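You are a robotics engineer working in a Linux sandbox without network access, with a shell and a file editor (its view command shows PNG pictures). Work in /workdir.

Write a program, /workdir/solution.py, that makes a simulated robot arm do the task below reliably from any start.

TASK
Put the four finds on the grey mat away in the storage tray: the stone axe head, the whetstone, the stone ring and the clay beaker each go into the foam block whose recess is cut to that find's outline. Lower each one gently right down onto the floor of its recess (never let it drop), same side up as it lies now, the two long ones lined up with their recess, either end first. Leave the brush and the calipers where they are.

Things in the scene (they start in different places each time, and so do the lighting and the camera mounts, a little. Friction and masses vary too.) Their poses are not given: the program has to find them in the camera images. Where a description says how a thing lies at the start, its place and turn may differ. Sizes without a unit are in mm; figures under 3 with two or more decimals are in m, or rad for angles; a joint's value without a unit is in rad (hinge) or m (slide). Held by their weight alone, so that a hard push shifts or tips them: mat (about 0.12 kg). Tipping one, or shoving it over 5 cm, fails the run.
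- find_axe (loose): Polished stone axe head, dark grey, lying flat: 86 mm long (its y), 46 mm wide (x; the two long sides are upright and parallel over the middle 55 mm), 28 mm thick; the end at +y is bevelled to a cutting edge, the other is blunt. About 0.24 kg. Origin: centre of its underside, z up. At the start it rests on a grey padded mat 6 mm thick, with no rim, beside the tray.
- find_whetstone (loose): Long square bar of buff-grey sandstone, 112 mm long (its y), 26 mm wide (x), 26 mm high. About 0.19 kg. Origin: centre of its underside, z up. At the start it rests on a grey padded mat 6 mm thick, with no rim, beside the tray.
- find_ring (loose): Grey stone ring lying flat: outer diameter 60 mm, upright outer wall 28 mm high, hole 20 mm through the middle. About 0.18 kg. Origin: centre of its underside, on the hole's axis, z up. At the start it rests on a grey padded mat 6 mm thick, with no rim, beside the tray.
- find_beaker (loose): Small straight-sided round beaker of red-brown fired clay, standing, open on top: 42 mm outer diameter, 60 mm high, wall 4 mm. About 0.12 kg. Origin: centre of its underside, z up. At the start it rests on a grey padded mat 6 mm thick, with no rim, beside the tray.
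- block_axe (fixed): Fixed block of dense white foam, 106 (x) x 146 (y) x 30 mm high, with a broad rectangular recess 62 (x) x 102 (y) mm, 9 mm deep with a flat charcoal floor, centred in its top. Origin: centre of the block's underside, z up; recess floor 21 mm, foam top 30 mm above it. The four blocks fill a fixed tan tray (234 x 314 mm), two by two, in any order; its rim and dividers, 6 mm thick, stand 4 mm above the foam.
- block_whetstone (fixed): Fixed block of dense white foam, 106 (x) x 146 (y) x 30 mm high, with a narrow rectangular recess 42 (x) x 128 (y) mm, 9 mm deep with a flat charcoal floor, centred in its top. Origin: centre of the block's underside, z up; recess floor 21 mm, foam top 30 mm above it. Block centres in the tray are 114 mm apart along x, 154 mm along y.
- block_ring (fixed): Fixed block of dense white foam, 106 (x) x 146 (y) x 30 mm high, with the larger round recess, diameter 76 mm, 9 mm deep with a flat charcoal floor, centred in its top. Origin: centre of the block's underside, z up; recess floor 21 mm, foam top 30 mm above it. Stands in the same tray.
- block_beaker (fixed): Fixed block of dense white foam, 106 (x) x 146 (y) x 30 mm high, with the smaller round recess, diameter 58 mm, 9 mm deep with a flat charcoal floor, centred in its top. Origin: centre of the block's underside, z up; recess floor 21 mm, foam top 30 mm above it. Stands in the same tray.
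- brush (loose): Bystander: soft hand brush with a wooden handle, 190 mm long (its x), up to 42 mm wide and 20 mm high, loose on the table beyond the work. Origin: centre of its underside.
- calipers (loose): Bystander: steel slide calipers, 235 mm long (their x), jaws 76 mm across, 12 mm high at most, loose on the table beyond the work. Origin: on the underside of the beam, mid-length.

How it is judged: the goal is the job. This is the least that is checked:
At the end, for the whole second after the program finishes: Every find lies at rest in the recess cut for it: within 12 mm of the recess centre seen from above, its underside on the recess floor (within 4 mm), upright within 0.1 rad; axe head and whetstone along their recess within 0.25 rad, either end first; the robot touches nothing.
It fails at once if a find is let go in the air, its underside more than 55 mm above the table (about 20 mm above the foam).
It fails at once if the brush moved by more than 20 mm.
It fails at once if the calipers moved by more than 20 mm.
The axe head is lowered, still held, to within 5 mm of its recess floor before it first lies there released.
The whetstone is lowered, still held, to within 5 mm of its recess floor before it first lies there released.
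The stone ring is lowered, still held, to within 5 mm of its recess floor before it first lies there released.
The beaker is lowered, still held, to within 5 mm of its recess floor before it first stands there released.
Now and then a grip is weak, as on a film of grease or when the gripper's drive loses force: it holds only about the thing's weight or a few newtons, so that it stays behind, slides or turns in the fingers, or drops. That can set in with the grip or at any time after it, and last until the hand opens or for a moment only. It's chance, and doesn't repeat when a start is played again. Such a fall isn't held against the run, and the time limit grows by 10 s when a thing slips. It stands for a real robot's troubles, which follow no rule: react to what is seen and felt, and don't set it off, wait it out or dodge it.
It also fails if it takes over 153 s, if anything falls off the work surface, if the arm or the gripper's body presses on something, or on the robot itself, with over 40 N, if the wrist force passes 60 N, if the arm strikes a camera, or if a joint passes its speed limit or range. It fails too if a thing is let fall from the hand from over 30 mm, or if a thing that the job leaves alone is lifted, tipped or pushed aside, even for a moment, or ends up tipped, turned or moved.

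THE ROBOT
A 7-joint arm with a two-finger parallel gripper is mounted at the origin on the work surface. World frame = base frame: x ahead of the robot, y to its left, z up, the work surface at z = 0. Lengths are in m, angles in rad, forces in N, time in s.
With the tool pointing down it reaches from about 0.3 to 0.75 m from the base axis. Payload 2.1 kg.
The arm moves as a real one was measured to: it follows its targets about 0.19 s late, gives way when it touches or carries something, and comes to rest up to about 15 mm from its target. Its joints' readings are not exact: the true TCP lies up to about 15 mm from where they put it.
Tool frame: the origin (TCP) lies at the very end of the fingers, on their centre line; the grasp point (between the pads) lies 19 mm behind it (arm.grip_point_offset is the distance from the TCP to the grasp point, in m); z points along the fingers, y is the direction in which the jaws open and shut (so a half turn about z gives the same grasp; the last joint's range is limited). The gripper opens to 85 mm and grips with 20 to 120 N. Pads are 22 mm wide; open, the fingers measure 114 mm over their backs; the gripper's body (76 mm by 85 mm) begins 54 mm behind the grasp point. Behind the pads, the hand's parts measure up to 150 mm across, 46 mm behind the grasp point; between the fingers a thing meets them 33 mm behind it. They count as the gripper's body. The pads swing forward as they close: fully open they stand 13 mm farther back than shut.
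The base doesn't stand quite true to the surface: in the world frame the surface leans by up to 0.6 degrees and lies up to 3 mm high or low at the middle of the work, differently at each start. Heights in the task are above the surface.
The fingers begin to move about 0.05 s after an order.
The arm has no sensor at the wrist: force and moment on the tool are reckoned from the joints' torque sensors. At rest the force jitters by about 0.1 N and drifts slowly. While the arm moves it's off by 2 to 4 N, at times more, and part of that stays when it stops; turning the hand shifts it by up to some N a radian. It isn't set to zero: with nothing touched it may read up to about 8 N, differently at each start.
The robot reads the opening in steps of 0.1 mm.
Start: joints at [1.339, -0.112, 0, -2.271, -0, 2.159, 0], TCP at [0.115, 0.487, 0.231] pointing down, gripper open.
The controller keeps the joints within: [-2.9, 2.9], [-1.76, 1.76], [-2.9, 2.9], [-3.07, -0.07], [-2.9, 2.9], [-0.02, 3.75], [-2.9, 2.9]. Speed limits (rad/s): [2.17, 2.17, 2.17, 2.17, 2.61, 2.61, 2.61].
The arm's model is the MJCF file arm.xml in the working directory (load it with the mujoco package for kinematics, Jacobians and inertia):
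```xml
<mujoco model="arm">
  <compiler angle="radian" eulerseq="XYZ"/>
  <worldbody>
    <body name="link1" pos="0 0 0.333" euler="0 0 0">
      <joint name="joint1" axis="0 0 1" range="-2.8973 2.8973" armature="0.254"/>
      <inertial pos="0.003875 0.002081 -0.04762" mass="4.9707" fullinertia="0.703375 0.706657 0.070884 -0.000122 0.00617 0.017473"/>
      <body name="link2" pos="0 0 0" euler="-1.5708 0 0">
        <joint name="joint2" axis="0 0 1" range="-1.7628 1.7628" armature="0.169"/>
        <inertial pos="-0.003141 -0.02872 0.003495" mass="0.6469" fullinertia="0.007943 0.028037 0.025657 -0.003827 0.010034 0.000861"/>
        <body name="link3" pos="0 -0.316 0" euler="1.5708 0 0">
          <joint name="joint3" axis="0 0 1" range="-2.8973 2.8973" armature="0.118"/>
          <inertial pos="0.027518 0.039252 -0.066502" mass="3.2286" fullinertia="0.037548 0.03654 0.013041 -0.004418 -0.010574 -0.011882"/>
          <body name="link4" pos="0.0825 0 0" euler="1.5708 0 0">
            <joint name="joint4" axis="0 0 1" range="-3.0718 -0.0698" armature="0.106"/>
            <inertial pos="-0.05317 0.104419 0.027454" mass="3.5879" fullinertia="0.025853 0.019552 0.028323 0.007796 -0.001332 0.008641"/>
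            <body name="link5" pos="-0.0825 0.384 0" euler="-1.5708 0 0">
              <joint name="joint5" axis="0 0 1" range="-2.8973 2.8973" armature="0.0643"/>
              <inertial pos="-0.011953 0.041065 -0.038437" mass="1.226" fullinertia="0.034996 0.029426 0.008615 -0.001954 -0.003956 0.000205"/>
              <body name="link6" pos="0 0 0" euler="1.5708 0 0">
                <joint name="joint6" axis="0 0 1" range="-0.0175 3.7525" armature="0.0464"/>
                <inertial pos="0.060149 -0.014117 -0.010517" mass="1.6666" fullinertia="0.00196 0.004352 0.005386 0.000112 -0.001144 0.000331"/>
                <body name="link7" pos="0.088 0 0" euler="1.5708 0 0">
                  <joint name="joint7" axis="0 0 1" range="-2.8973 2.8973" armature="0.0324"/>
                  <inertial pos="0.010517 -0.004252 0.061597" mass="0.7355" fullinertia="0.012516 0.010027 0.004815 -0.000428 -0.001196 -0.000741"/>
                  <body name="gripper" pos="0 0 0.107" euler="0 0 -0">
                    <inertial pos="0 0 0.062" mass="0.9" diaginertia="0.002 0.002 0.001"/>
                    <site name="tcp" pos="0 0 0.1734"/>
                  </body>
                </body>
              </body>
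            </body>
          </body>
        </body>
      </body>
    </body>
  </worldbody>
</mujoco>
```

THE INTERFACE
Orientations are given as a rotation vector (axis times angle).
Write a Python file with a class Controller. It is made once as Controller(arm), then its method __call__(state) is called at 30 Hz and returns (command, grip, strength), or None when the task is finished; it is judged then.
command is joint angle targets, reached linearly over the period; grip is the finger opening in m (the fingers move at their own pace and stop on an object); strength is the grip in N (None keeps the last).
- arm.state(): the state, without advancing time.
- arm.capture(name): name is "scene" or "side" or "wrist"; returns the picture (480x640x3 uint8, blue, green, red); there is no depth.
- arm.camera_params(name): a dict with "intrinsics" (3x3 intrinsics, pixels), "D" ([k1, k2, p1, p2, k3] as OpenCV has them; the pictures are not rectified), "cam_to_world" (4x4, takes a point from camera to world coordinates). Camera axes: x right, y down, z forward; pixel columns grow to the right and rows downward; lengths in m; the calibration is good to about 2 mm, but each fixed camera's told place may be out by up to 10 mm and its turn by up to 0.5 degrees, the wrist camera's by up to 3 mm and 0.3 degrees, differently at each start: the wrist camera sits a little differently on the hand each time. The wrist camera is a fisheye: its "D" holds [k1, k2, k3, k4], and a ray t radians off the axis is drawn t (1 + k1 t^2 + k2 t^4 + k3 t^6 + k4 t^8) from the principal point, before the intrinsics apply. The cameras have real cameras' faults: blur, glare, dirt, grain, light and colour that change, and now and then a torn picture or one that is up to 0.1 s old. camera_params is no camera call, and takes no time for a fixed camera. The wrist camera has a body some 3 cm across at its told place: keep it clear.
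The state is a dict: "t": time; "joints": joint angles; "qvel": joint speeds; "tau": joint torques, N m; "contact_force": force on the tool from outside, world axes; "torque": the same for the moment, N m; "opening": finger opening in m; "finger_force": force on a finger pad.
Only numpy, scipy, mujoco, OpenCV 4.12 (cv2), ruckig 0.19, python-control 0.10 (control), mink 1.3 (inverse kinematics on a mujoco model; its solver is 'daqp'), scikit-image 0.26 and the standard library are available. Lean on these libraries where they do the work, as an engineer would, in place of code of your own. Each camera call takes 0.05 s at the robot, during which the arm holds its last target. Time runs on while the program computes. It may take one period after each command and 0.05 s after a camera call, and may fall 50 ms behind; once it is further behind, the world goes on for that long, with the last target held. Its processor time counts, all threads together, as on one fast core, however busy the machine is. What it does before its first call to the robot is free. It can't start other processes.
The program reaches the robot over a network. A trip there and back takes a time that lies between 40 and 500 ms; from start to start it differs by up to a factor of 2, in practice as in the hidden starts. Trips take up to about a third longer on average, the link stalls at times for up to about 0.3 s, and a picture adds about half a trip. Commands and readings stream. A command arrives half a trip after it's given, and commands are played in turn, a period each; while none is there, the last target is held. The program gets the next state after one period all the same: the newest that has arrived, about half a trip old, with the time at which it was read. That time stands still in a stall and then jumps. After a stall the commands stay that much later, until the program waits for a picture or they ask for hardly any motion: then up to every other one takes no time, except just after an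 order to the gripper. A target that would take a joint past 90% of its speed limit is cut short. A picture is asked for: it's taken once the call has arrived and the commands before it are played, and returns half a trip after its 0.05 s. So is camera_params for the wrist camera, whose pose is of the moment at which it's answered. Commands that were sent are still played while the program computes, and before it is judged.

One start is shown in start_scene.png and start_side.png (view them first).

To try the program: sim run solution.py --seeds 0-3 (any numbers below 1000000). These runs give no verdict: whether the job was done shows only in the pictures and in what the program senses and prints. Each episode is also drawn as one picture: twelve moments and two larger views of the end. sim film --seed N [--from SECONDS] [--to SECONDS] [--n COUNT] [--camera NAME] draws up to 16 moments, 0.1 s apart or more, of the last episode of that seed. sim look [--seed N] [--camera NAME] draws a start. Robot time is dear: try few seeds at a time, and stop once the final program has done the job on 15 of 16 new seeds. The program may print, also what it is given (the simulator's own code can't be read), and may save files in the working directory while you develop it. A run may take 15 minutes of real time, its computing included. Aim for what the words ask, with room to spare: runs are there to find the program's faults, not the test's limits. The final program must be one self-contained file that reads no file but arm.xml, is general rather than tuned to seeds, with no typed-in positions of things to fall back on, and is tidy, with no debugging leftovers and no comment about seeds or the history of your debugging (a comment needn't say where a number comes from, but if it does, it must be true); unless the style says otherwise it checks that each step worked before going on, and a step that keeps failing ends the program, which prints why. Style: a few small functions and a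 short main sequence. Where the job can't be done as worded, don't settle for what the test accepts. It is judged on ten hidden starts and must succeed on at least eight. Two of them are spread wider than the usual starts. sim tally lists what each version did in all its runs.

View /workdir/start_scene.png

View /workdir/start_side.png

```bash
cd /workdir; ls -la; sim --help; sim run --help; sim look --help; sim film --help; nproc; python -V
```

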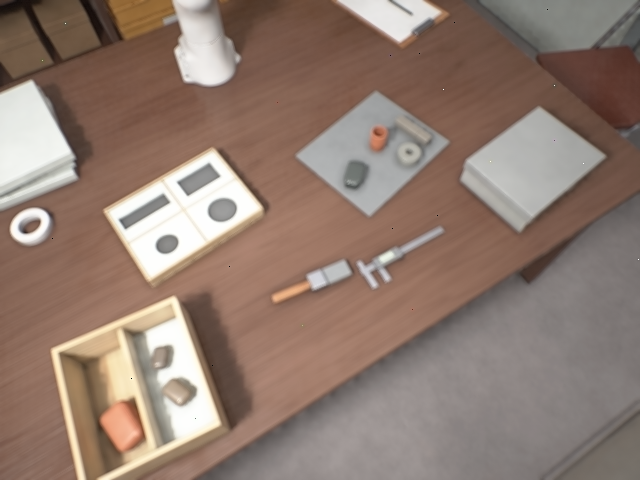

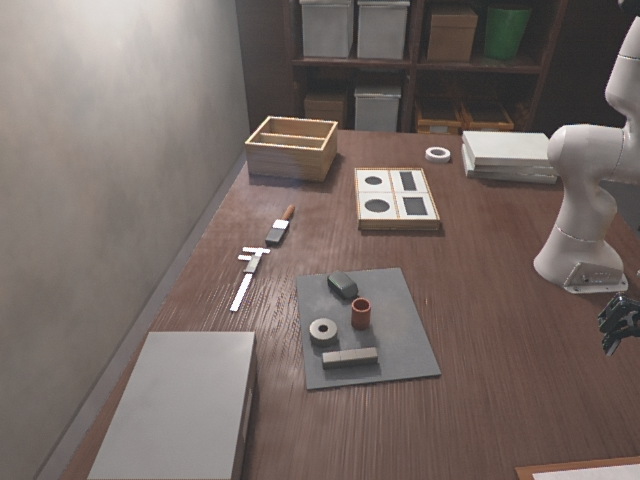

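```text
total 688
drwxr-xr-x  3 agent agent   4096 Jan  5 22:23 .
drwxr-xr-x 23 root  root    4096 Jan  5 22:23 ..
-rw-r--r--  1 agent agent   2533 Jan  1  1970 arm.xml
drwxr-xr-x  2 agent agent   4096 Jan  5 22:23 pics
-rw-r--r--  1 agent agent 306553 Jan  1  1970 start_scene.png
-rw-r--r--  1 agent agent 380487 Jan  1  1970 start_side.png
usage: sim [-h] {run,look,film,tally} ...

positional arguments:
  {run,look,film,tally}

options:
  -h, --help            show this help message and exit
usage: sim run [-h] [--seeds SEEDS] [--film] program

positional arguments:
  program

options:
  -h, --help     show this help message and exit
  --seeds SEEDS
  --film
usage: sim look [-h] [--seed SEED] [--camera CAMERA]

options:
  -h, --help       show this help message and exit
  --seed SEED
  --camera CAMERA
usage: sim film [-h] [--seed SEED] [--from START] [--to STOP] [--n N]
                [--camera CAMERA]

options:
  -h, --help       show this help message and exit
  --seed SEED
  --from START
  --to STOP
  --n N
  --camera CAMERA
4
Python 3.13.15
```

```bash
cd /workdir; for s in 1 2 3 4 5 6; do sim look --seed $s; done; sim look --seed 1 --camera wrist; ls pics; sim tally
```

```text
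picture: /workdir/pics/look_1.png
picture: /workdir/pics/look_2.png
picture: /workdir/pics/look_3.png
picture: /workdir/pics/look_4.png
picture: /workdir/pics/look_5.png
picture: /workdir/pics/look_6.png
picture: /workdir/pics/look_7.png
look_1.png
look_2.png
look_3.png
look_4.png
look_5.png
look_6.png
look_7.png
no runs yet
```

```bash
cd /workdir; python -c "
import cv2,numpy as np
I=[cv2.imread(f'pics/look_{i}.png') for i in range(1,8)]
print([i.shape for i in I])
cv2.imwrite('pics/m.png',np.vstack([np.hstack(I[0:3]),np.hstack(I[3:6])]))"
```

View /workdir/pics/m.png

View /workdir/pics/look_7.png

```text
[(480, 640, 3), (480, 640, 3), (480, 640, 3), (480, 640, 3), (480, 640, 3), (480, 640, 3), (480, 640, 3)]
```

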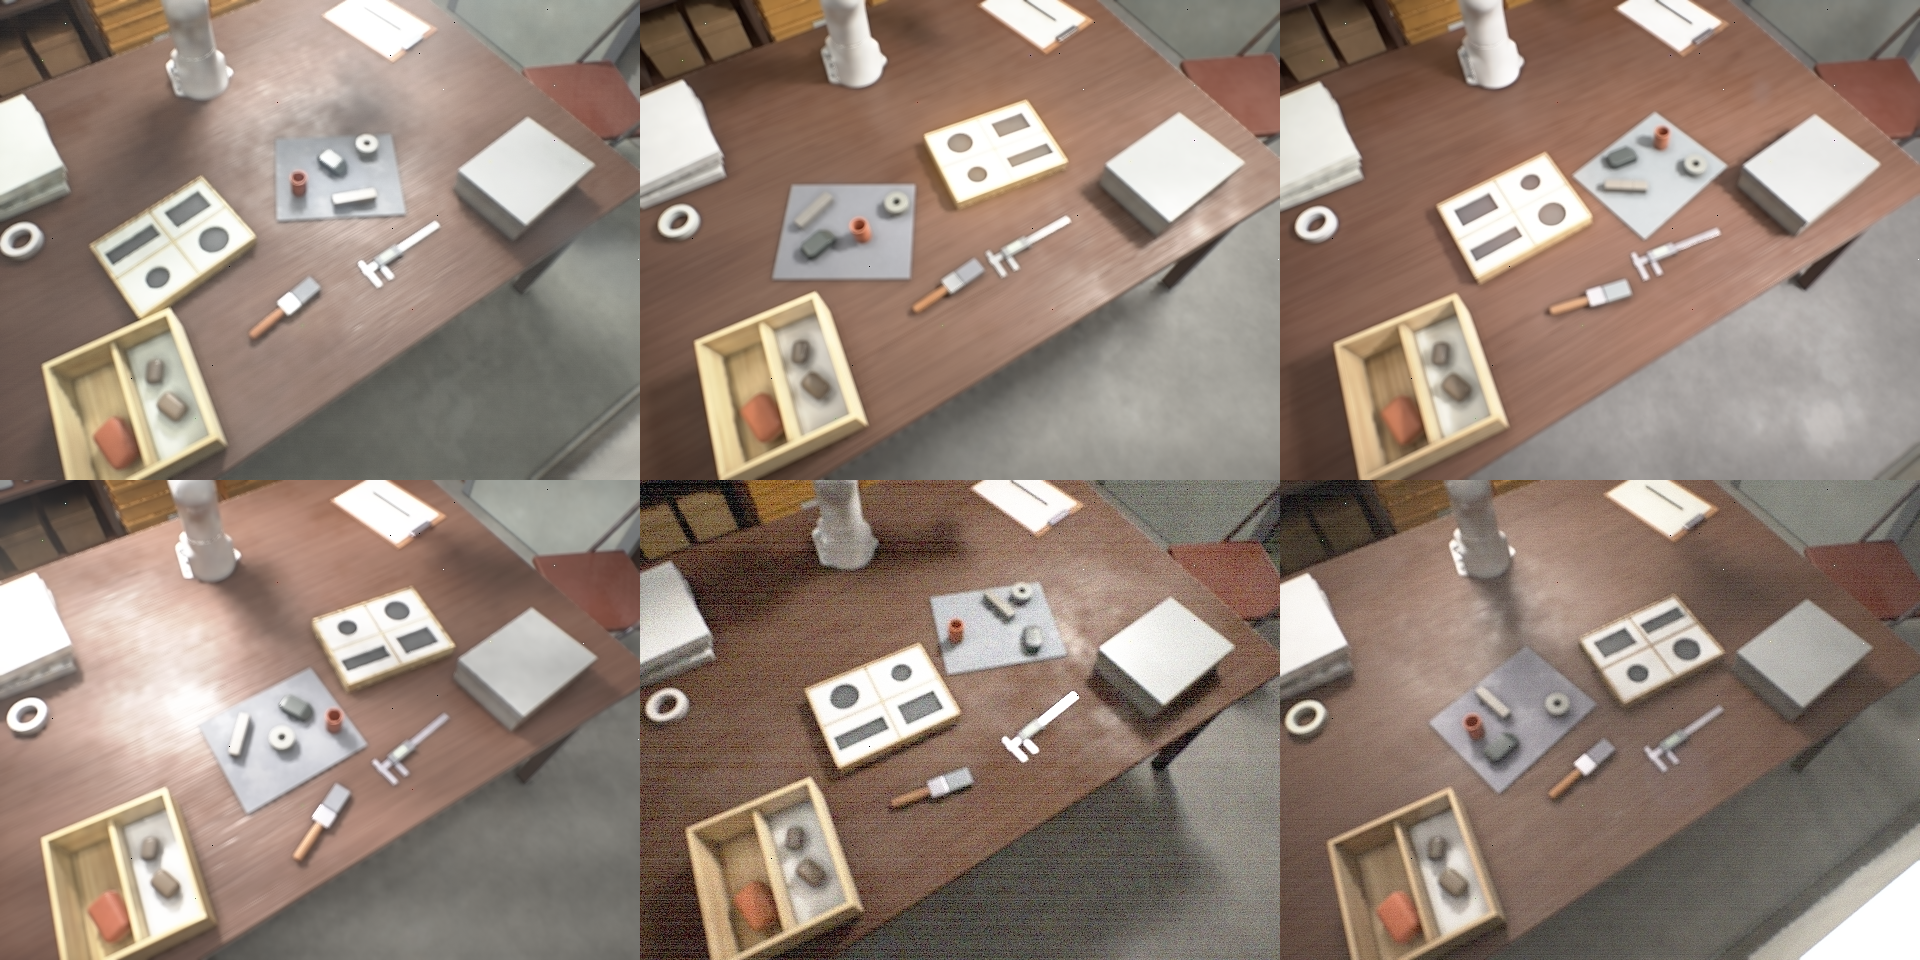

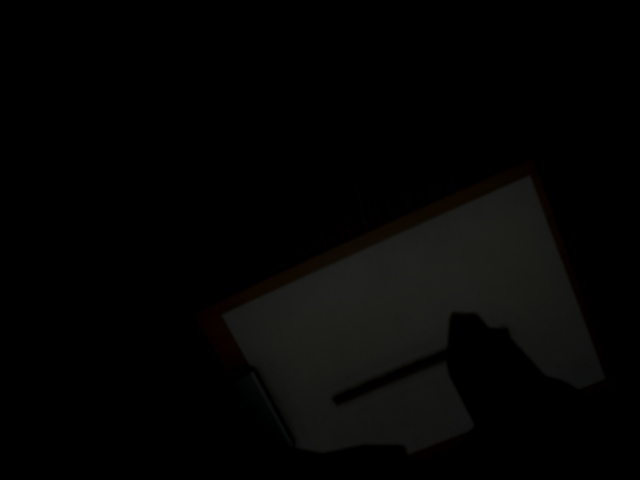

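```bash
cd /workdir; for s in 2 3 4 5 6 7; do sim look --seed $s --camera wrist; done; for s in 1 2 4 5 6 7; do sim look --seed $s --camera side; done;  python -c "
import cv2,numpy as np
I=[cv2.imread(f'pics/look_{i}.png') for i in range(8,20)]
cv2.imwrite('pics/m.png',np.vstack([np.hstack(I[0:3]),np.hstack(I[3:6])]))
cv2.imwrite('pics/m2.png',np.vstack([np.hstack(I[6:9]),np.hstack(I[9:12])]))"
```

View /workdir/pics/m.png

View /workdir/pics/m2.png

```text
picture: /workdir/pics/look_8.png
picture: /workdir/pics/look_9.png
picture: /workdir/pics/look_10.png
picture: /workdir/pics/look_11.png
picture: /workdir/pics/look_12.png
picture: /workdir/pics/look_13.png
picture: /workdir/pics/look_14.png
picture: /workdir/pics/look_15.png
picture: /workdir/pics/look_16.png
picture: /workdir/pics/look_17.png
picture: /workdir/pics/look_18.png
picture: /workdir/pics/look_19.png
```

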